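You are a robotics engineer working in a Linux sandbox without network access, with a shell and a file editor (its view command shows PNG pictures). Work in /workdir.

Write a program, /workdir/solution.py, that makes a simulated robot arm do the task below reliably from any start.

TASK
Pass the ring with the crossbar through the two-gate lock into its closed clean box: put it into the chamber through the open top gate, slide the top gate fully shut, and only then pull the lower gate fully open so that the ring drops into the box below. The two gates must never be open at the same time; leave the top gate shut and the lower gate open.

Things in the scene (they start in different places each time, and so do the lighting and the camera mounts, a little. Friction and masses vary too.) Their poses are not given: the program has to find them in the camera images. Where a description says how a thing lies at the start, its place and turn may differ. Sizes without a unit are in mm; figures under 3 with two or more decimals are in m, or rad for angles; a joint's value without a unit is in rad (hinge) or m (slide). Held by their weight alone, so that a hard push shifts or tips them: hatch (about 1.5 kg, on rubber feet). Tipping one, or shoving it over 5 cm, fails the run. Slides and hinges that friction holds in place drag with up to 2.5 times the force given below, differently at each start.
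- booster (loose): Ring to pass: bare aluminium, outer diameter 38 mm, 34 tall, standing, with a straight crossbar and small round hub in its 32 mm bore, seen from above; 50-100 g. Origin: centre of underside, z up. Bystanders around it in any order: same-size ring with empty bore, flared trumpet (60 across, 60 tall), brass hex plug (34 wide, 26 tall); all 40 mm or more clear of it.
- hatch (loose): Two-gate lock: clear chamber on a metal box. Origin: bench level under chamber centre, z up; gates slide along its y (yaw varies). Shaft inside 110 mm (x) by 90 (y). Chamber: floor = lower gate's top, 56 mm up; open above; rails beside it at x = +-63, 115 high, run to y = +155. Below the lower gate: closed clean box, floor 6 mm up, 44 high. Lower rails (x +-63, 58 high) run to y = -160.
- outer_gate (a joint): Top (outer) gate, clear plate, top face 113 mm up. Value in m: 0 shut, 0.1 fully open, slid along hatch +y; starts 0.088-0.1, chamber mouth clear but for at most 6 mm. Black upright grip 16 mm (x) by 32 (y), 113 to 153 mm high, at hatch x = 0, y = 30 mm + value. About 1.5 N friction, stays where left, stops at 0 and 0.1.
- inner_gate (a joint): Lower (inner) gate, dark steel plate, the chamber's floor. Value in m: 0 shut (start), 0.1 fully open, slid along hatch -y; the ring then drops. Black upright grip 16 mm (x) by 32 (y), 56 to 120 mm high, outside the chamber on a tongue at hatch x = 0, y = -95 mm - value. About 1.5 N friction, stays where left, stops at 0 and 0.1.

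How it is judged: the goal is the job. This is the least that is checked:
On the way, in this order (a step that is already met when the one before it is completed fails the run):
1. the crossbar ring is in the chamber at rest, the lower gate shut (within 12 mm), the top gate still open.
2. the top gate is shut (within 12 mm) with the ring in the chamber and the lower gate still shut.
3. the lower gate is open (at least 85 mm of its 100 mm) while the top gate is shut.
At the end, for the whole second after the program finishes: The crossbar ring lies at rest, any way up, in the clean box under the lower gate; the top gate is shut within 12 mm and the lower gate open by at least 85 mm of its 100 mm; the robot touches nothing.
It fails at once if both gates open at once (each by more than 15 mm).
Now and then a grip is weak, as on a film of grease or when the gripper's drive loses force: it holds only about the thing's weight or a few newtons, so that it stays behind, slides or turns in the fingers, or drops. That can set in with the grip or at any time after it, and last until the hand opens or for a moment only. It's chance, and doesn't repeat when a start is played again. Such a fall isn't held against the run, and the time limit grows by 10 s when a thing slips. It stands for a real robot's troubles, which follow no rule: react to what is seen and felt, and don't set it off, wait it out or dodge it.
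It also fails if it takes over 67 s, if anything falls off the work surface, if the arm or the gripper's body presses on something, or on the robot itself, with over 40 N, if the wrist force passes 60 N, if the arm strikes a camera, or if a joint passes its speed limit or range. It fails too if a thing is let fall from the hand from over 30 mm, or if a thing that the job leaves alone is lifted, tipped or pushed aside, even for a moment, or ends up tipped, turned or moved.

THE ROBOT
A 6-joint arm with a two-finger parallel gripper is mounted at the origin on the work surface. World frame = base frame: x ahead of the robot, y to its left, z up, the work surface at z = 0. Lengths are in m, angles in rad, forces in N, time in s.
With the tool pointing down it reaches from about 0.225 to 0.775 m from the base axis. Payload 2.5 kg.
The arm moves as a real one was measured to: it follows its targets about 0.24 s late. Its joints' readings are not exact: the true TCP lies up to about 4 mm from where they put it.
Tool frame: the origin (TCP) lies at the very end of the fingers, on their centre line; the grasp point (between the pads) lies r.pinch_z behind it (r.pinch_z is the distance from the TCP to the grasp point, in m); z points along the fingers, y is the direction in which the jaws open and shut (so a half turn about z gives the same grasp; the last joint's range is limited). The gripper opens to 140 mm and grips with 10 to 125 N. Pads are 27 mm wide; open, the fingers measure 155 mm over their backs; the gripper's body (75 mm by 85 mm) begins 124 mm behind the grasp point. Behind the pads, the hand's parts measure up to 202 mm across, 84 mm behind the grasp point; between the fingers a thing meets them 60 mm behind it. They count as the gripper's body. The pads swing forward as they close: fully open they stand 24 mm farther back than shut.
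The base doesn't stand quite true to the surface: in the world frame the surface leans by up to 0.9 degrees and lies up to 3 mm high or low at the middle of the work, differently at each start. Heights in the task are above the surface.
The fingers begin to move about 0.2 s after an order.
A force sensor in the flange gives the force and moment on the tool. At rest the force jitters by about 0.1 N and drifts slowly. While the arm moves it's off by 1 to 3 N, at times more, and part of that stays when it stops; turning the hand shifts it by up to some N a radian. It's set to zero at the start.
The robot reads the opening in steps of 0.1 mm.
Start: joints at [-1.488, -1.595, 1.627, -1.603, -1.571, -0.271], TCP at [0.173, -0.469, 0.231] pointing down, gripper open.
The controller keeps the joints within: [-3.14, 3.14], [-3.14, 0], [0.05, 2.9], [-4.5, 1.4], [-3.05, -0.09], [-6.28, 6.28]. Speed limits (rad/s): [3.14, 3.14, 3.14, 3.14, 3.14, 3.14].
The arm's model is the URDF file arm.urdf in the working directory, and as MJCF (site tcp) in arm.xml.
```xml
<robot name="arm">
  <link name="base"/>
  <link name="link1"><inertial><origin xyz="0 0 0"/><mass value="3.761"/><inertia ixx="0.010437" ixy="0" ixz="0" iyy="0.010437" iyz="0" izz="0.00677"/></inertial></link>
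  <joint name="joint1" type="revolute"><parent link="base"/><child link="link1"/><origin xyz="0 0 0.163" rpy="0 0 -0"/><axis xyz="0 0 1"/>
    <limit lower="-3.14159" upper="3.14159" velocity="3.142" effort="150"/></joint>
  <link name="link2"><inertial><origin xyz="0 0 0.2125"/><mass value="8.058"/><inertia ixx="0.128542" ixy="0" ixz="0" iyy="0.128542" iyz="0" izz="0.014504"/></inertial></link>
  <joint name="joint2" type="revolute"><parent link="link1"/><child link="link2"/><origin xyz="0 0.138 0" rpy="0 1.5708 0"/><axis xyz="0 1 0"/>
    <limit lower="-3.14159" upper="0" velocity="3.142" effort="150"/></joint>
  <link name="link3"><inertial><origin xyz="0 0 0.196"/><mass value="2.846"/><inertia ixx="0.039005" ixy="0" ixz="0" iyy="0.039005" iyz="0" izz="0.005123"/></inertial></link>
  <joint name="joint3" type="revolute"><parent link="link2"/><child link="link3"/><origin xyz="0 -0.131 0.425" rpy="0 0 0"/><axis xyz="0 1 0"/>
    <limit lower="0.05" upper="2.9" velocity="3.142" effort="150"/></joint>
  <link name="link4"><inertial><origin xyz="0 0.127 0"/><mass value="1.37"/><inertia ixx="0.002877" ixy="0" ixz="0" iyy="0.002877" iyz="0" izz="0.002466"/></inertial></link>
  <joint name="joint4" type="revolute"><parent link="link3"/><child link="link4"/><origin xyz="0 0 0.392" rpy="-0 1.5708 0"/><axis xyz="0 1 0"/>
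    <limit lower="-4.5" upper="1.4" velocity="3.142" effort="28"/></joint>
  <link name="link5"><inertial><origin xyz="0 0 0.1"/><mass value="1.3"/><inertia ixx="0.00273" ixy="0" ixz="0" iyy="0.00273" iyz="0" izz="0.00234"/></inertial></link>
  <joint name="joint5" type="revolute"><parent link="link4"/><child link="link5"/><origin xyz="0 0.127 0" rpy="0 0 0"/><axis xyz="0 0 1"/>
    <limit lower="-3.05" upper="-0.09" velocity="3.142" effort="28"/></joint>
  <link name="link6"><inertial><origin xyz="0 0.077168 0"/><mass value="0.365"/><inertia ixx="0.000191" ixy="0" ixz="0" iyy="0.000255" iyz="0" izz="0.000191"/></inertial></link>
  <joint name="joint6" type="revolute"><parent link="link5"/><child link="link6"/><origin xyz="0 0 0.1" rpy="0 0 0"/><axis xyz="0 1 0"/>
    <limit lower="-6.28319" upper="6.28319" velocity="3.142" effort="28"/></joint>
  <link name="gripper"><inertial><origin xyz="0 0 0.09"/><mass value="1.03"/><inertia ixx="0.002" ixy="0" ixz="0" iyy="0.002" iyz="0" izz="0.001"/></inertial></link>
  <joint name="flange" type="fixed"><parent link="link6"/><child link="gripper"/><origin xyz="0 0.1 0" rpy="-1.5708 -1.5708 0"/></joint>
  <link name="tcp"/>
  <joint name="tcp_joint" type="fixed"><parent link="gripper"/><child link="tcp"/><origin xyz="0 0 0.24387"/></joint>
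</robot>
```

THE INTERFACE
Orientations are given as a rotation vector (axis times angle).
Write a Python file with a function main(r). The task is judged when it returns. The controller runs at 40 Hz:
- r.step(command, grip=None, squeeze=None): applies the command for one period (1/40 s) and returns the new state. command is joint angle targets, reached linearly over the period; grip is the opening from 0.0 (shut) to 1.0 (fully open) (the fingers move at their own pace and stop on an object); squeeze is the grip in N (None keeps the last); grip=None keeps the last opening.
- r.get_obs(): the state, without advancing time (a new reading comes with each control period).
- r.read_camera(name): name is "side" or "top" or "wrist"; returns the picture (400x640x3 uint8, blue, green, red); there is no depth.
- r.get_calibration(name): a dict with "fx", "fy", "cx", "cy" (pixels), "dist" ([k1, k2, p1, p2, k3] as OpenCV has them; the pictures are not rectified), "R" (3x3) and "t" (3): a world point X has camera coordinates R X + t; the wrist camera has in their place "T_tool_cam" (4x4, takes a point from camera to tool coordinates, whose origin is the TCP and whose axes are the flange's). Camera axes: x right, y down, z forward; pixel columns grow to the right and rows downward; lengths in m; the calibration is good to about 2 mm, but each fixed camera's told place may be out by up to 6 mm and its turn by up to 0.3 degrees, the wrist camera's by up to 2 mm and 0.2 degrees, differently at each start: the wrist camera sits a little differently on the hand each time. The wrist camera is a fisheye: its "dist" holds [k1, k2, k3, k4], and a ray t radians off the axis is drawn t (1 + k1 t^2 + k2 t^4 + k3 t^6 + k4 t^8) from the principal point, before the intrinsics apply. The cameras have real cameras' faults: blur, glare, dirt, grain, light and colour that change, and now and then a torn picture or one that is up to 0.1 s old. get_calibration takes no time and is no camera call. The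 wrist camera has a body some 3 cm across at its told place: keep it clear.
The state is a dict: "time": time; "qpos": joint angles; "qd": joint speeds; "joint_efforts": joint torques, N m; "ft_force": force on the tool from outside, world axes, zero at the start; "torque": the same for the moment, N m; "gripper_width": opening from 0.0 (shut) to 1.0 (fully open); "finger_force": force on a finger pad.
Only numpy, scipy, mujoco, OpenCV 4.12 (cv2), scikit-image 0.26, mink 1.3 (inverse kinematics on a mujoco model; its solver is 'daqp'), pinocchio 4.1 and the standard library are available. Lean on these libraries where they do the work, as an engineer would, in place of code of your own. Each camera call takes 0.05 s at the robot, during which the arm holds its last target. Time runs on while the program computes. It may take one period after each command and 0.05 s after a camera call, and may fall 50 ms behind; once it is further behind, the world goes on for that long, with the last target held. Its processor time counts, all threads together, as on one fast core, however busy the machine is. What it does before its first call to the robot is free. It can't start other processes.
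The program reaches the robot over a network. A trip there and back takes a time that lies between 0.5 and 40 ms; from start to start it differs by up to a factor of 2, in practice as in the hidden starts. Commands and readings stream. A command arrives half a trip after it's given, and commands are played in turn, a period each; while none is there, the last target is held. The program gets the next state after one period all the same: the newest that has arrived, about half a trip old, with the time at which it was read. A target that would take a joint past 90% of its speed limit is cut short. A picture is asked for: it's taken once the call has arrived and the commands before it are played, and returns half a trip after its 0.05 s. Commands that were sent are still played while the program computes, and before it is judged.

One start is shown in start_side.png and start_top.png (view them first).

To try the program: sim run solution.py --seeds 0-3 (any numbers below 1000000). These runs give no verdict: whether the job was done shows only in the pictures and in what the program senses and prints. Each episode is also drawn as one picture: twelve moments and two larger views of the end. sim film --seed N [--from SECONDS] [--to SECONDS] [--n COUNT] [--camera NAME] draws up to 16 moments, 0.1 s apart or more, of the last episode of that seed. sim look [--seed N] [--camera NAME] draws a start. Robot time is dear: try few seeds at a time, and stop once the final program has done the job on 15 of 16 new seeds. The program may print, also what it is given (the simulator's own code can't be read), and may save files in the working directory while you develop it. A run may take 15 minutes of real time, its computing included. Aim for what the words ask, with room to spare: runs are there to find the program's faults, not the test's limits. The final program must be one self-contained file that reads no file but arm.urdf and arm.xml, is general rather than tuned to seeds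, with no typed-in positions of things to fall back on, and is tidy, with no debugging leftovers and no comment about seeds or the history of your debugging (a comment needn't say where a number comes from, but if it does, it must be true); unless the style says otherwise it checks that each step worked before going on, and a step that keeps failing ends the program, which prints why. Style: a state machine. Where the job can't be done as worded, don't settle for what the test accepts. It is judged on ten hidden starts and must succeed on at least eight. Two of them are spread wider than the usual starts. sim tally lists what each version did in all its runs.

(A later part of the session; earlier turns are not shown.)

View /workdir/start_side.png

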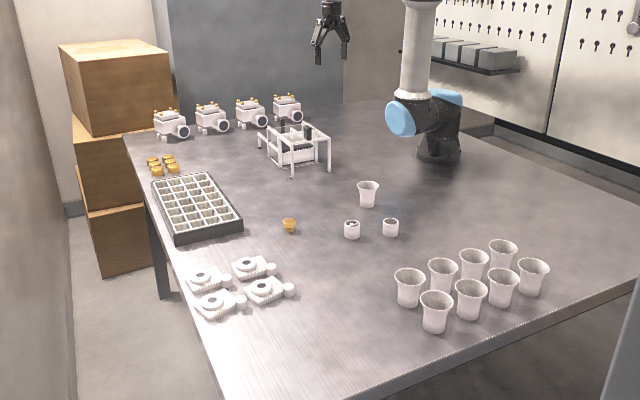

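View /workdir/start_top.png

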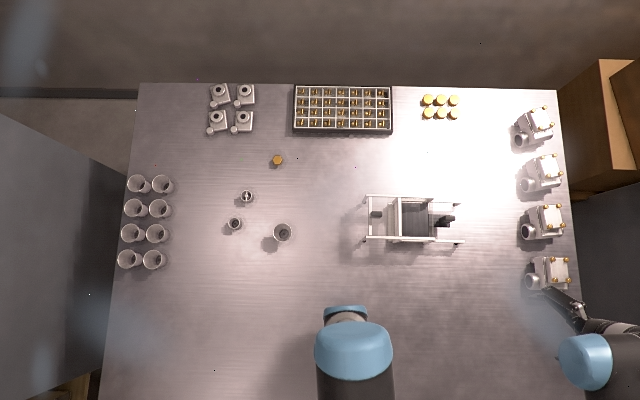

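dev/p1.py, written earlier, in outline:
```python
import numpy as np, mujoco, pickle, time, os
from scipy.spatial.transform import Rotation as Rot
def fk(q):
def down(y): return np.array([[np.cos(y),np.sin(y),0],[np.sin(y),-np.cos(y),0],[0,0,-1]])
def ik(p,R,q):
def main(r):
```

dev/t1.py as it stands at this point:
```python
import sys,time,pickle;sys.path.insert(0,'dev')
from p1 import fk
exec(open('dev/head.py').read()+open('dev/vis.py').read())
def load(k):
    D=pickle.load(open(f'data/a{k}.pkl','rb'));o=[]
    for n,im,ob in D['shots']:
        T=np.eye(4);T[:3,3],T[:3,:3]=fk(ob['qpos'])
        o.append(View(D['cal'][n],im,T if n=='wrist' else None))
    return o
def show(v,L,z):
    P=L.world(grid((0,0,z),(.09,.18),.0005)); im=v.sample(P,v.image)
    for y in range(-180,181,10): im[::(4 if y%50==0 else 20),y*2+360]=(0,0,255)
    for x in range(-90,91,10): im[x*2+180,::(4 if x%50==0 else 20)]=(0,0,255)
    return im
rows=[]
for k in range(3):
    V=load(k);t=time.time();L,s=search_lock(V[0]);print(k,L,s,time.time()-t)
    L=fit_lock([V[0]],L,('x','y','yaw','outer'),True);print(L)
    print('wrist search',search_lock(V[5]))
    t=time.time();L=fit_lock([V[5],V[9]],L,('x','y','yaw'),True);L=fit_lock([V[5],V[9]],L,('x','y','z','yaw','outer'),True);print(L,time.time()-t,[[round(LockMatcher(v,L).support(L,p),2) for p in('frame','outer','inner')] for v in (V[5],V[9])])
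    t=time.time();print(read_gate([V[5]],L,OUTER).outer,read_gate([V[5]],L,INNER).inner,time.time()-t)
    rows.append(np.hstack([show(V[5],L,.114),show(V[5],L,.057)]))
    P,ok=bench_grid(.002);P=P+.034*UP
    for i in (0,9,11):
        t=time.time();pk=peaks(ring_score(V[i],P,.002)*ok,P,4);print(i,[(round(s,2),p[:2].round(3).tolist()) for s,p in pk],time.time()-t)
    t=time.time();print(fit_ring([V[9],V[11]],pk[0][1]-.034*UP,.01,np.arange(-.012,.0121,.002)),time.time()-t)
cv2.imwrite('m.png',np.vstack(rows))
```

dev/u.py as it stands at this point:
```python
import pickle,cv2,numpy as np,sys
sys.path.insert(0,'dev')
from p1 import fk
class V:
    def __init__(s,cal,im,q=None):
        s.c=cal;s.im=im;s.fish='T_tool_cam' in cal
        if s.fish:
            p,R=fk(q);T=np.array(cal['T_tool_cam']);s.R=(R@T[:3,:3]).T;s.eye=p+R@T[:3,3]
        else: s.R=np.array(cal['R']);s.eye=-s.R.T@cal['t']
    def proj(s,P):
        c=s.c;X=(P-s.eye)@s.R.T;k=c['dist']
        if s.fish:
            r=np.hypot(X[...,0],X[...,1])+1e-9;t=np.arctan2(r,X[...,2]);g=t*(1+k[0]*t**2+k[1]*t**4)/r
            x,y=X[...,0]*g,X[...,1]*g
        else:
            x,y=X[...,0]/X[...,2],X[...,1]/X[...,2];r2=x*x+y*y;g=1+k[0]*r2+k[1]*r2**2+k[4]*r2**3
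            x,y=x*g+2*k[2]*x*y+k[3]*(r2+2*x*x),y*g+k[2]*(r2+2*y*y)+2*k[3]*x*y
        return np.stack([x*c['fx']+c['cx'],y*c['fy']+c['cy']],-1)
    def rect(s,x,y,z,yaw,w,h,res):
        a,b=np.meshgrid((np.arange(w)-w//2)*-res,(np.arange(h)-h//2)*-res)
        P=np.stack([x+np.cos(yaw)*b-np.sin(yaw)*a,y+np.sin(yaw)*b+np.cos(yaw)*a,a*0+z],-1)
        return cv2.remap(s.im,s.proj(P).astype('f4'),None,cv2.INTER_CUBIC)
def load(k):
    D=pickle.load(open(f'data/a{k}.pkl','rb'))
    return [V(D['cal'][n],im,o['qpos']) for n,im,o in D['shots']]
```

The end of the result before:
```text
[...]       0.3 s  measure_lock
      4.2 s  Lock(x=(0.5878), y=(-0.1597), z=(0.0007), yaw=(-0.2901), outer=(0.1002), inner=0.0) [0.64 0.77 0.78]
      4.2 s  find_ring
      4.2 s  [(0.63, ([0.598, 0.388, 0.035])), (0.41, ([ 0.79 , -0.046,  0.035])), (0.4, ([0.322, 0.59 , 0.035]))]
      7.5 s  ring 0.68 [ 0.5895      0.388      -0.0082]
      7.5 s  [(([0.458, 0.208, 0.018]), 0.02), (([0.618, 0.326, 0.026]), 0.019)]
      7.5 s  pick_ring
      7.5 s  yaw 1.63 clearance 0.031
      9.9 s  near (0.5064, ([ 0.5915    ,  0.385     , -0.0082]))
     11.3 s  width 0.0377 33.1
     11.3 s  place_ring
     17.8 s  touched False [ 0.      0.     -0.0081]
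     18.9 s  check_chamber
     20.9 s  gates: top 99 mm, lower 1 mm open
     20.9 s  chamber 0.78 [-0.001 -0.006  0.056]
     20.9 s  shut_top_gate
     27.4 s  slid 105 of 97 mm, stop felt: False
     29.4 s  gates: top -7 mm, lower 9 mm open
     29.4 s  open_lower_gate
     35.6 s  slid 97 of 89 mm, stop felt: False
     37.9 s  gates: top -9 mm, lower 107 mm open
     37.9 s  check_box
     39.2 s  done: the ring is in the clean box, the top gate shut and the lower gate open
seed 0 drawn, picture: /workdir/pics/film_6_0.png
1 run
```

```bash
cd /workdir; cat > dev/pl.py <<'E'
import pickle,sys,cv2,numpy as np
s=sys.argv[1];R=pickle.load(open(f'data/s{s}.pkl','rb'));L=np.array(R['log'])
W=1800;im=np.full((750,W,3),255,np.uint8);T=L[-1,0]
def pl(y,y0,sc,c): cv2.polylines(im,[np.c_[L[:,0]/T*W,y0-y*sc].astype(np.int32)],False,c,1)
for t in range(int(T)+1):
    cv2.line(im,(int(t/T*W),0),(int(t/T*W),750),(230,230,230)); cv2.putText(im,str(t),(int(t/T*W),745),0,.4,(0,0,0))
for f in range(-30,31,5): cv2.line(im,(0,250-f*8),(W,250-f*8),(220,220,220))
for i,c in enumerate([(0,0,255),(0,160,0),(255,0,0)]): pl(L[:,7+i],250,8,c)
pl(L[:,6],730,1000,(0,0,0));pl(L[:,10],730,1000,(200,0,200));pl(L[:,11],730,4,(0,150,255))
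cv2.imwrite('p.png',im)
V=[v[2][40:280,160:480] for v in R['views'][1:]]
V=[cv2.putText(cv2.resize(v,None,fx=1.5,fy=1.5,interpolation=cv2.INTER_CUBIC),f'{t[0]:.1f}',(5,20),0,.6,(0,0,255),2) for v,t in zip(V,R['views'][1:])]
while len(V)%4: V.append(V[0]*0)
cv2.imwrite('m.png',np.vstack([np.hstack(V[i:i+4]) for i in range(0,len(V),4)]))
E
python dev/pl.py 0
```

View /workdir/p.png

View /workdir/m.png

View /workdir/pics/film_6_0.png

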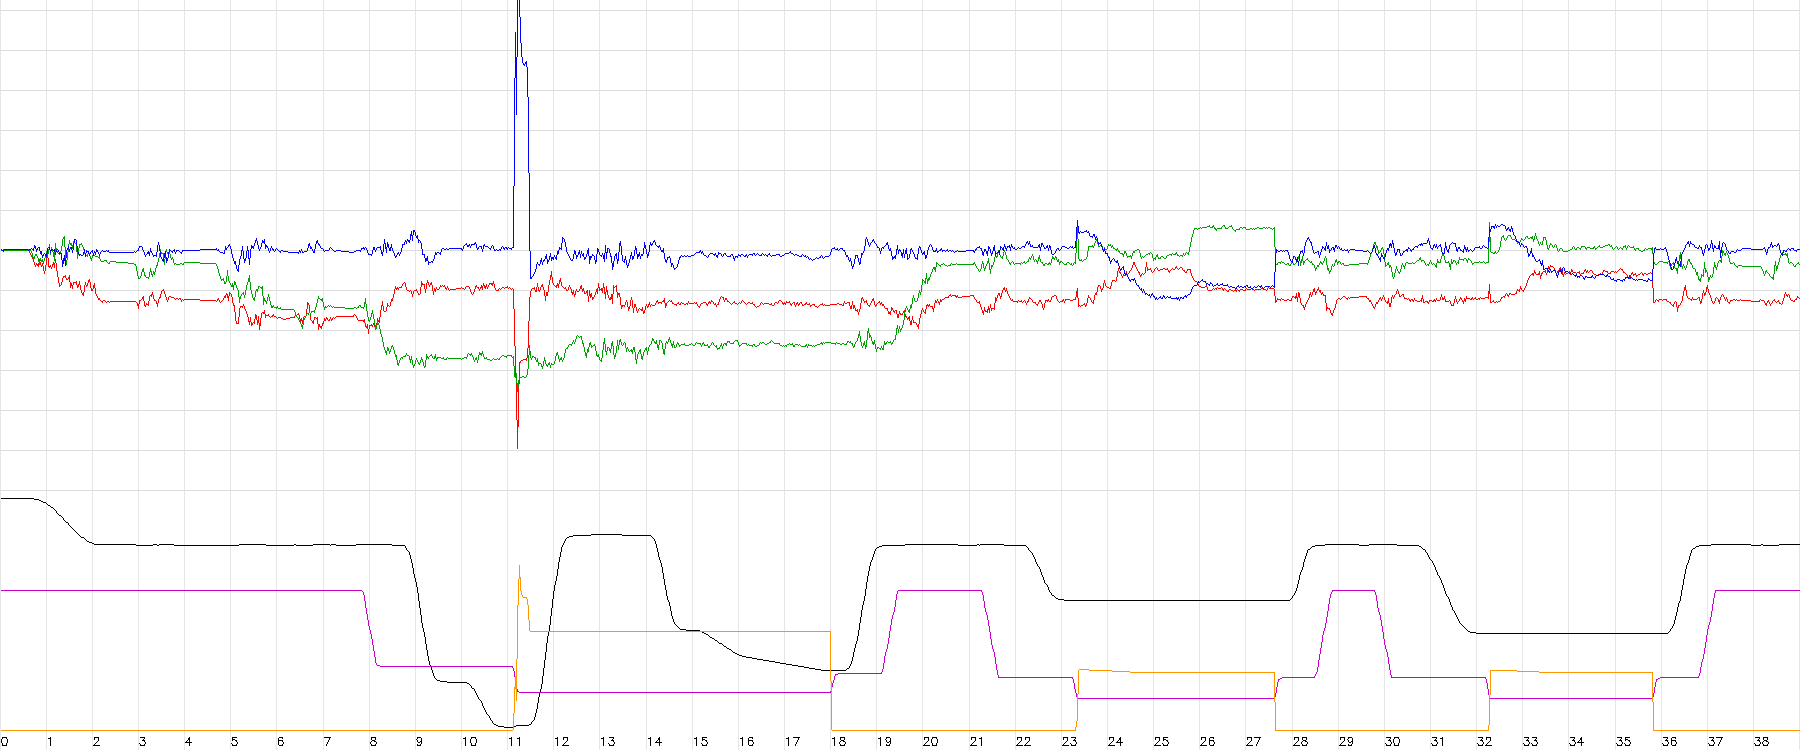

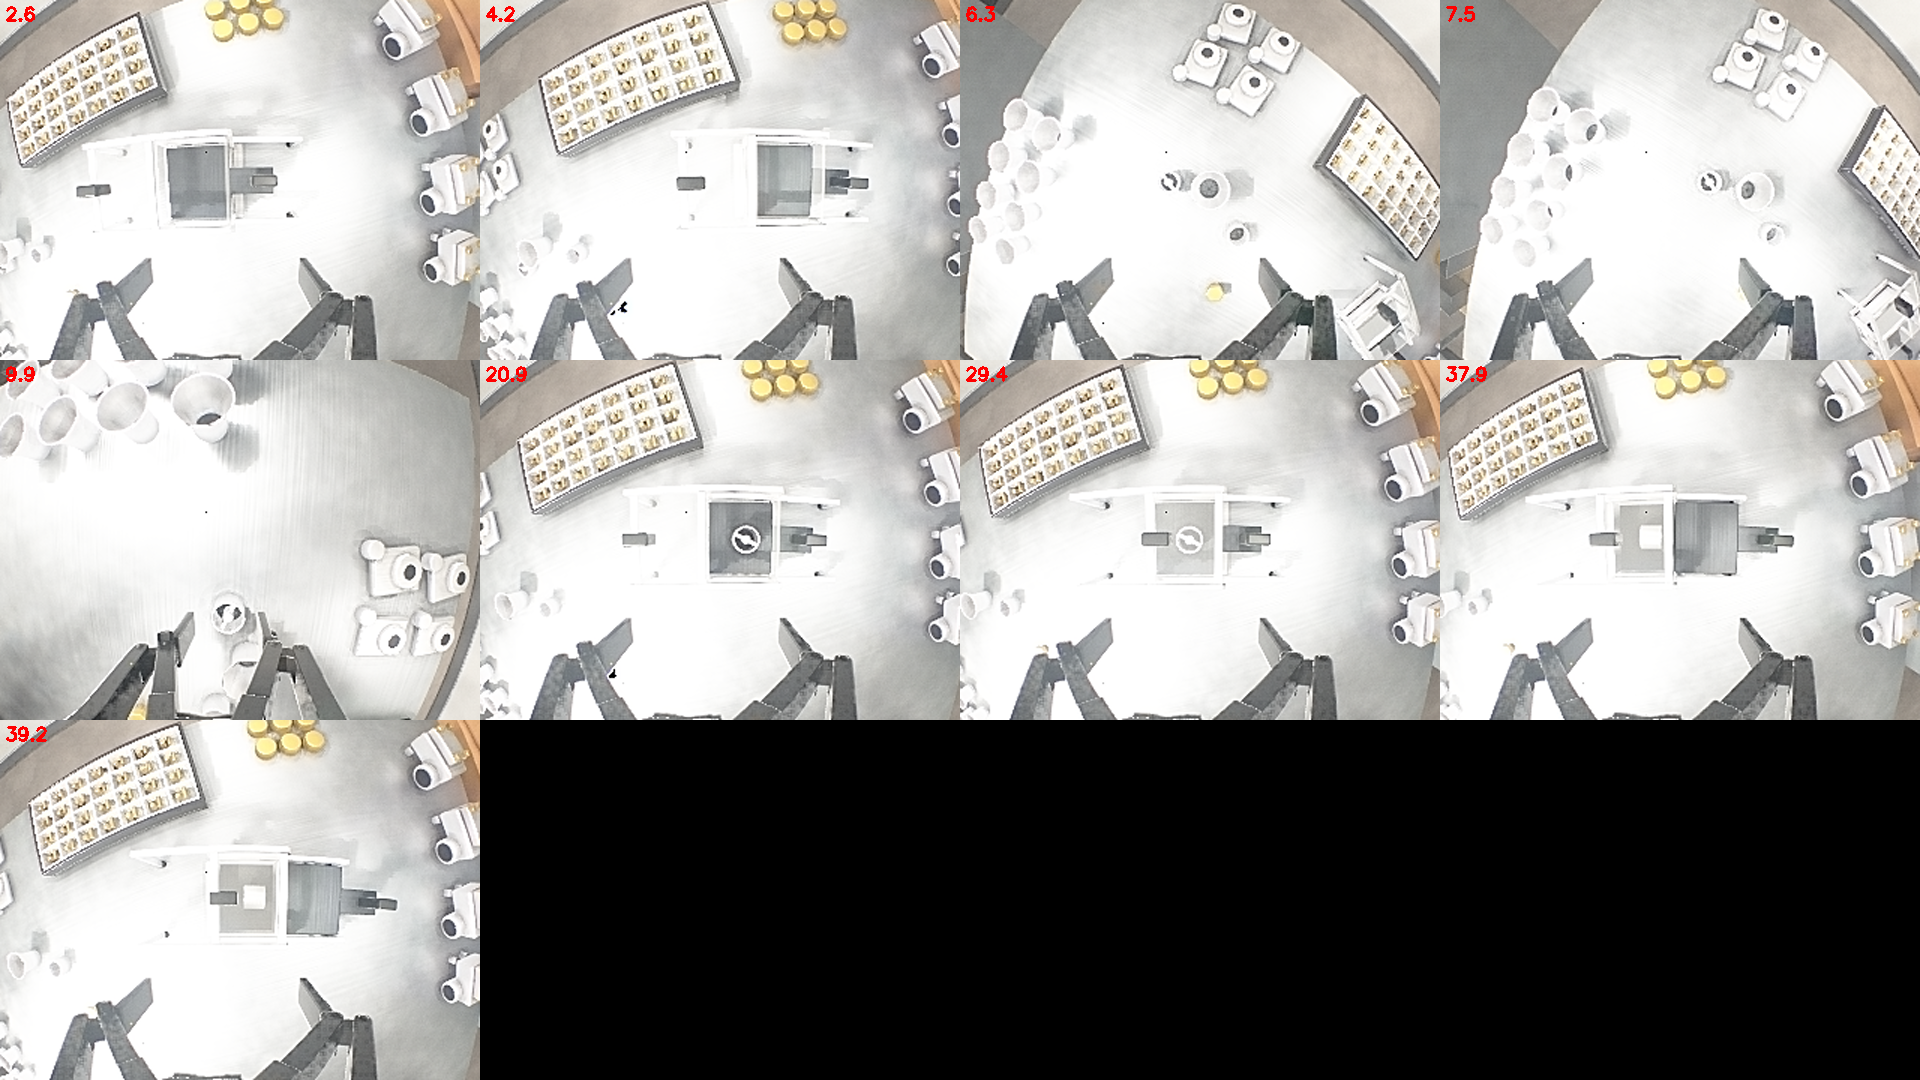

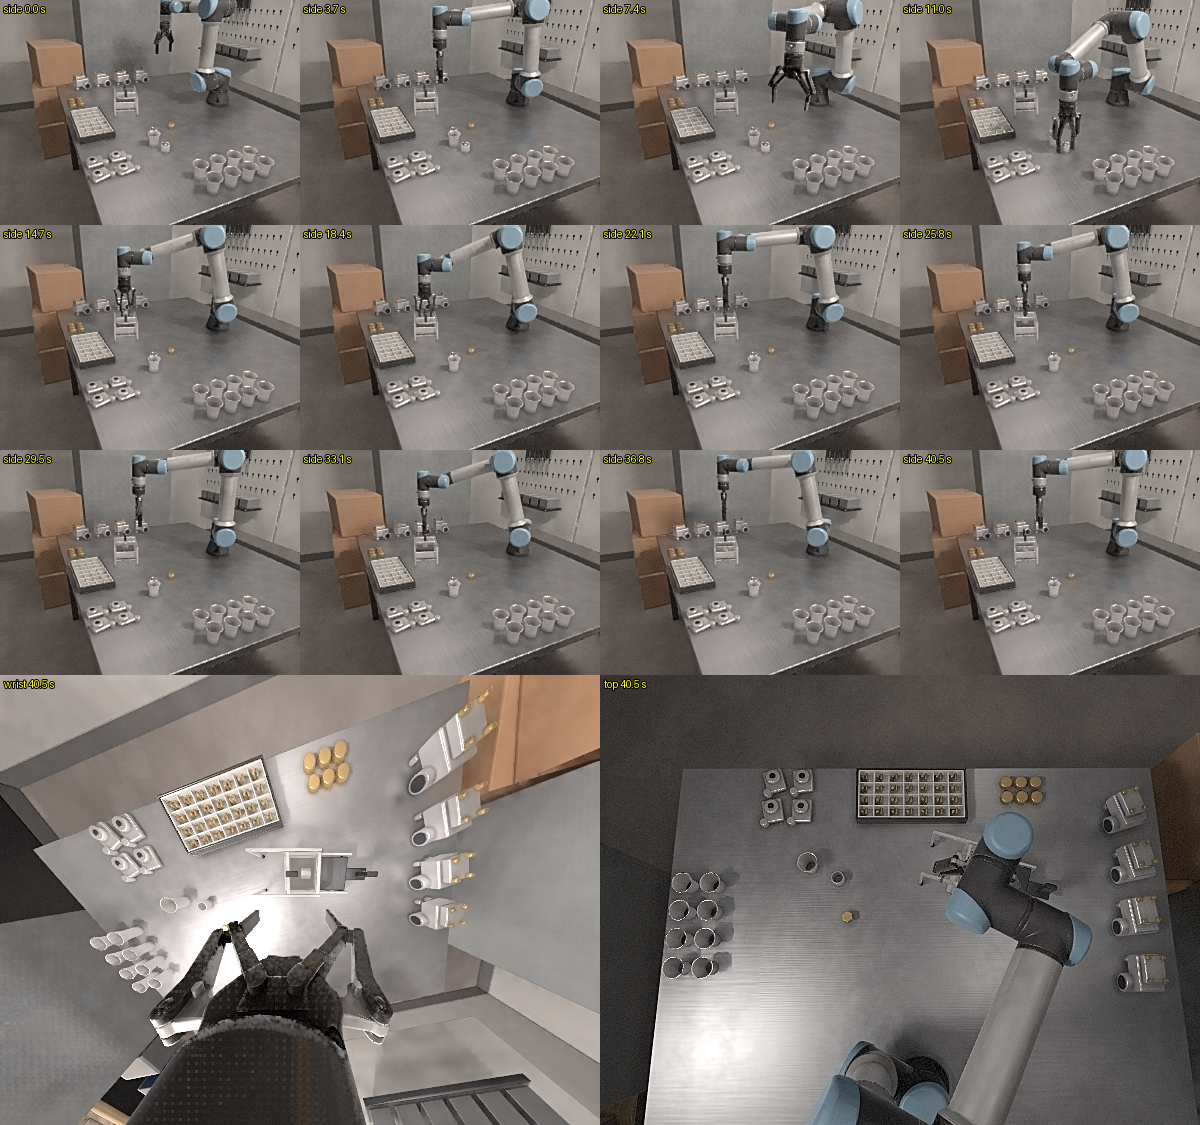

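```bash
cd /workdir; cat > dev/lib.py <<'E'
import sys,time,pickle;sys.path.insert(0,'dev')
from p1 import fk
exec(open('dev/head.py').read()+open('dev/vis.py').read())
np.set_printoptions(precision=4,suppress=True,linewidth=200)
def loada(k):
    D=pickle.load(open(f'data/a{k}.pkl','rb'));o=[]
    for n,im,ob in D['shots']:
        T=np.eye(4);T[:3,3],T[:3,:3]=fk(ob['qpos'])
        o.append(View(D['cal'][n],im,T if n=='wrist' else None))
    return o
def loads(s):
    R=pickle.load(open(f'data/s{s}.pkl','rb'))
    return [View(c,im,T) for t,c,im,T in R['views']],R
E
cat > dev/t2.py <<'E'
exec(open('dev/lib.py').read())
def tri(views,g):
  out=[]
  for nm,f in(('rim',lambda p:rim_score(p,.001,.019)),('bar',lambda p:crossbar_score(p,.001))):
    A=0;b=0;sc=[]
    for v in views:
        P=grid(np.r_[g,.034],.032,.001);s=f(v.sample(P))[22:-22,22:-22];c=argmax(s);p=P[22:,22:][c];sc.append(s[c])
        d=p-v.eye;d/=np.linalg.norm(d);M=np.eye(3)-np.outer(d,d);A=A+M;b=b+M@p
    print(nm,np.linalg.solve(A,b)-.034*UP,np.round(sc,2))
G=[(.59,.388),(.513,.094),(.49,.26)]
ims=[]
for k in range(3):
    V=loada(k);print(k);tri([V[i] for i in (5,9,11,13)][0 if k else 1:],G[k])
    ims.append(np.hstack([V[i].sample(grid(np.r_[G[k],.034],.04,.00025),V[i].image) for i in (3,5,9,11,13)]))
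V,R=loads(0);tri(V[3:6],G[0]);tri(V[3:5],G[0])
ims.append(np.hstack([V[i].sample(grid(np.r_[G[0],.034],.04,.00025),V[i].image) for i in (0,2,3,4,5)]))
cv2.imwrite('m.png',np.vstack(ims))
E
python dev/t2.py
```

View /workdir/m.png

```text
0
rim [0.5903 0.3854 0.0086] [0.74 0.63 0.58]
bar [0.5918 0.3908 0.0012] [0.7  0.59 0.58]
1
rim [ 0.5141  0.0939 -0.0023] [0.84 0.69 0.73 0.74]
bar [ 0.5142  0.0937 -0.0047] [0.8  0.85 0.75 0.77]
2
rim [ 0.49    0.2612 -0.0019] [0.73 0.8  0.71 0.72]
bar [ 0.4901  0.2606 -0.0046] [0.81 0.9  0.85 0.84]
rim [0.5904 0.3881 0.0006] [0.63 0.63 0.51]
bar [ 0.5906  0.3879 -0.0041] [0.69 0.69 0.54]
rim [ 0.5899  0.3885 -0.0073] [0.63 0.63]
bar [ 0.5899  0.388  -0.0063] [0.69 0.69]
```

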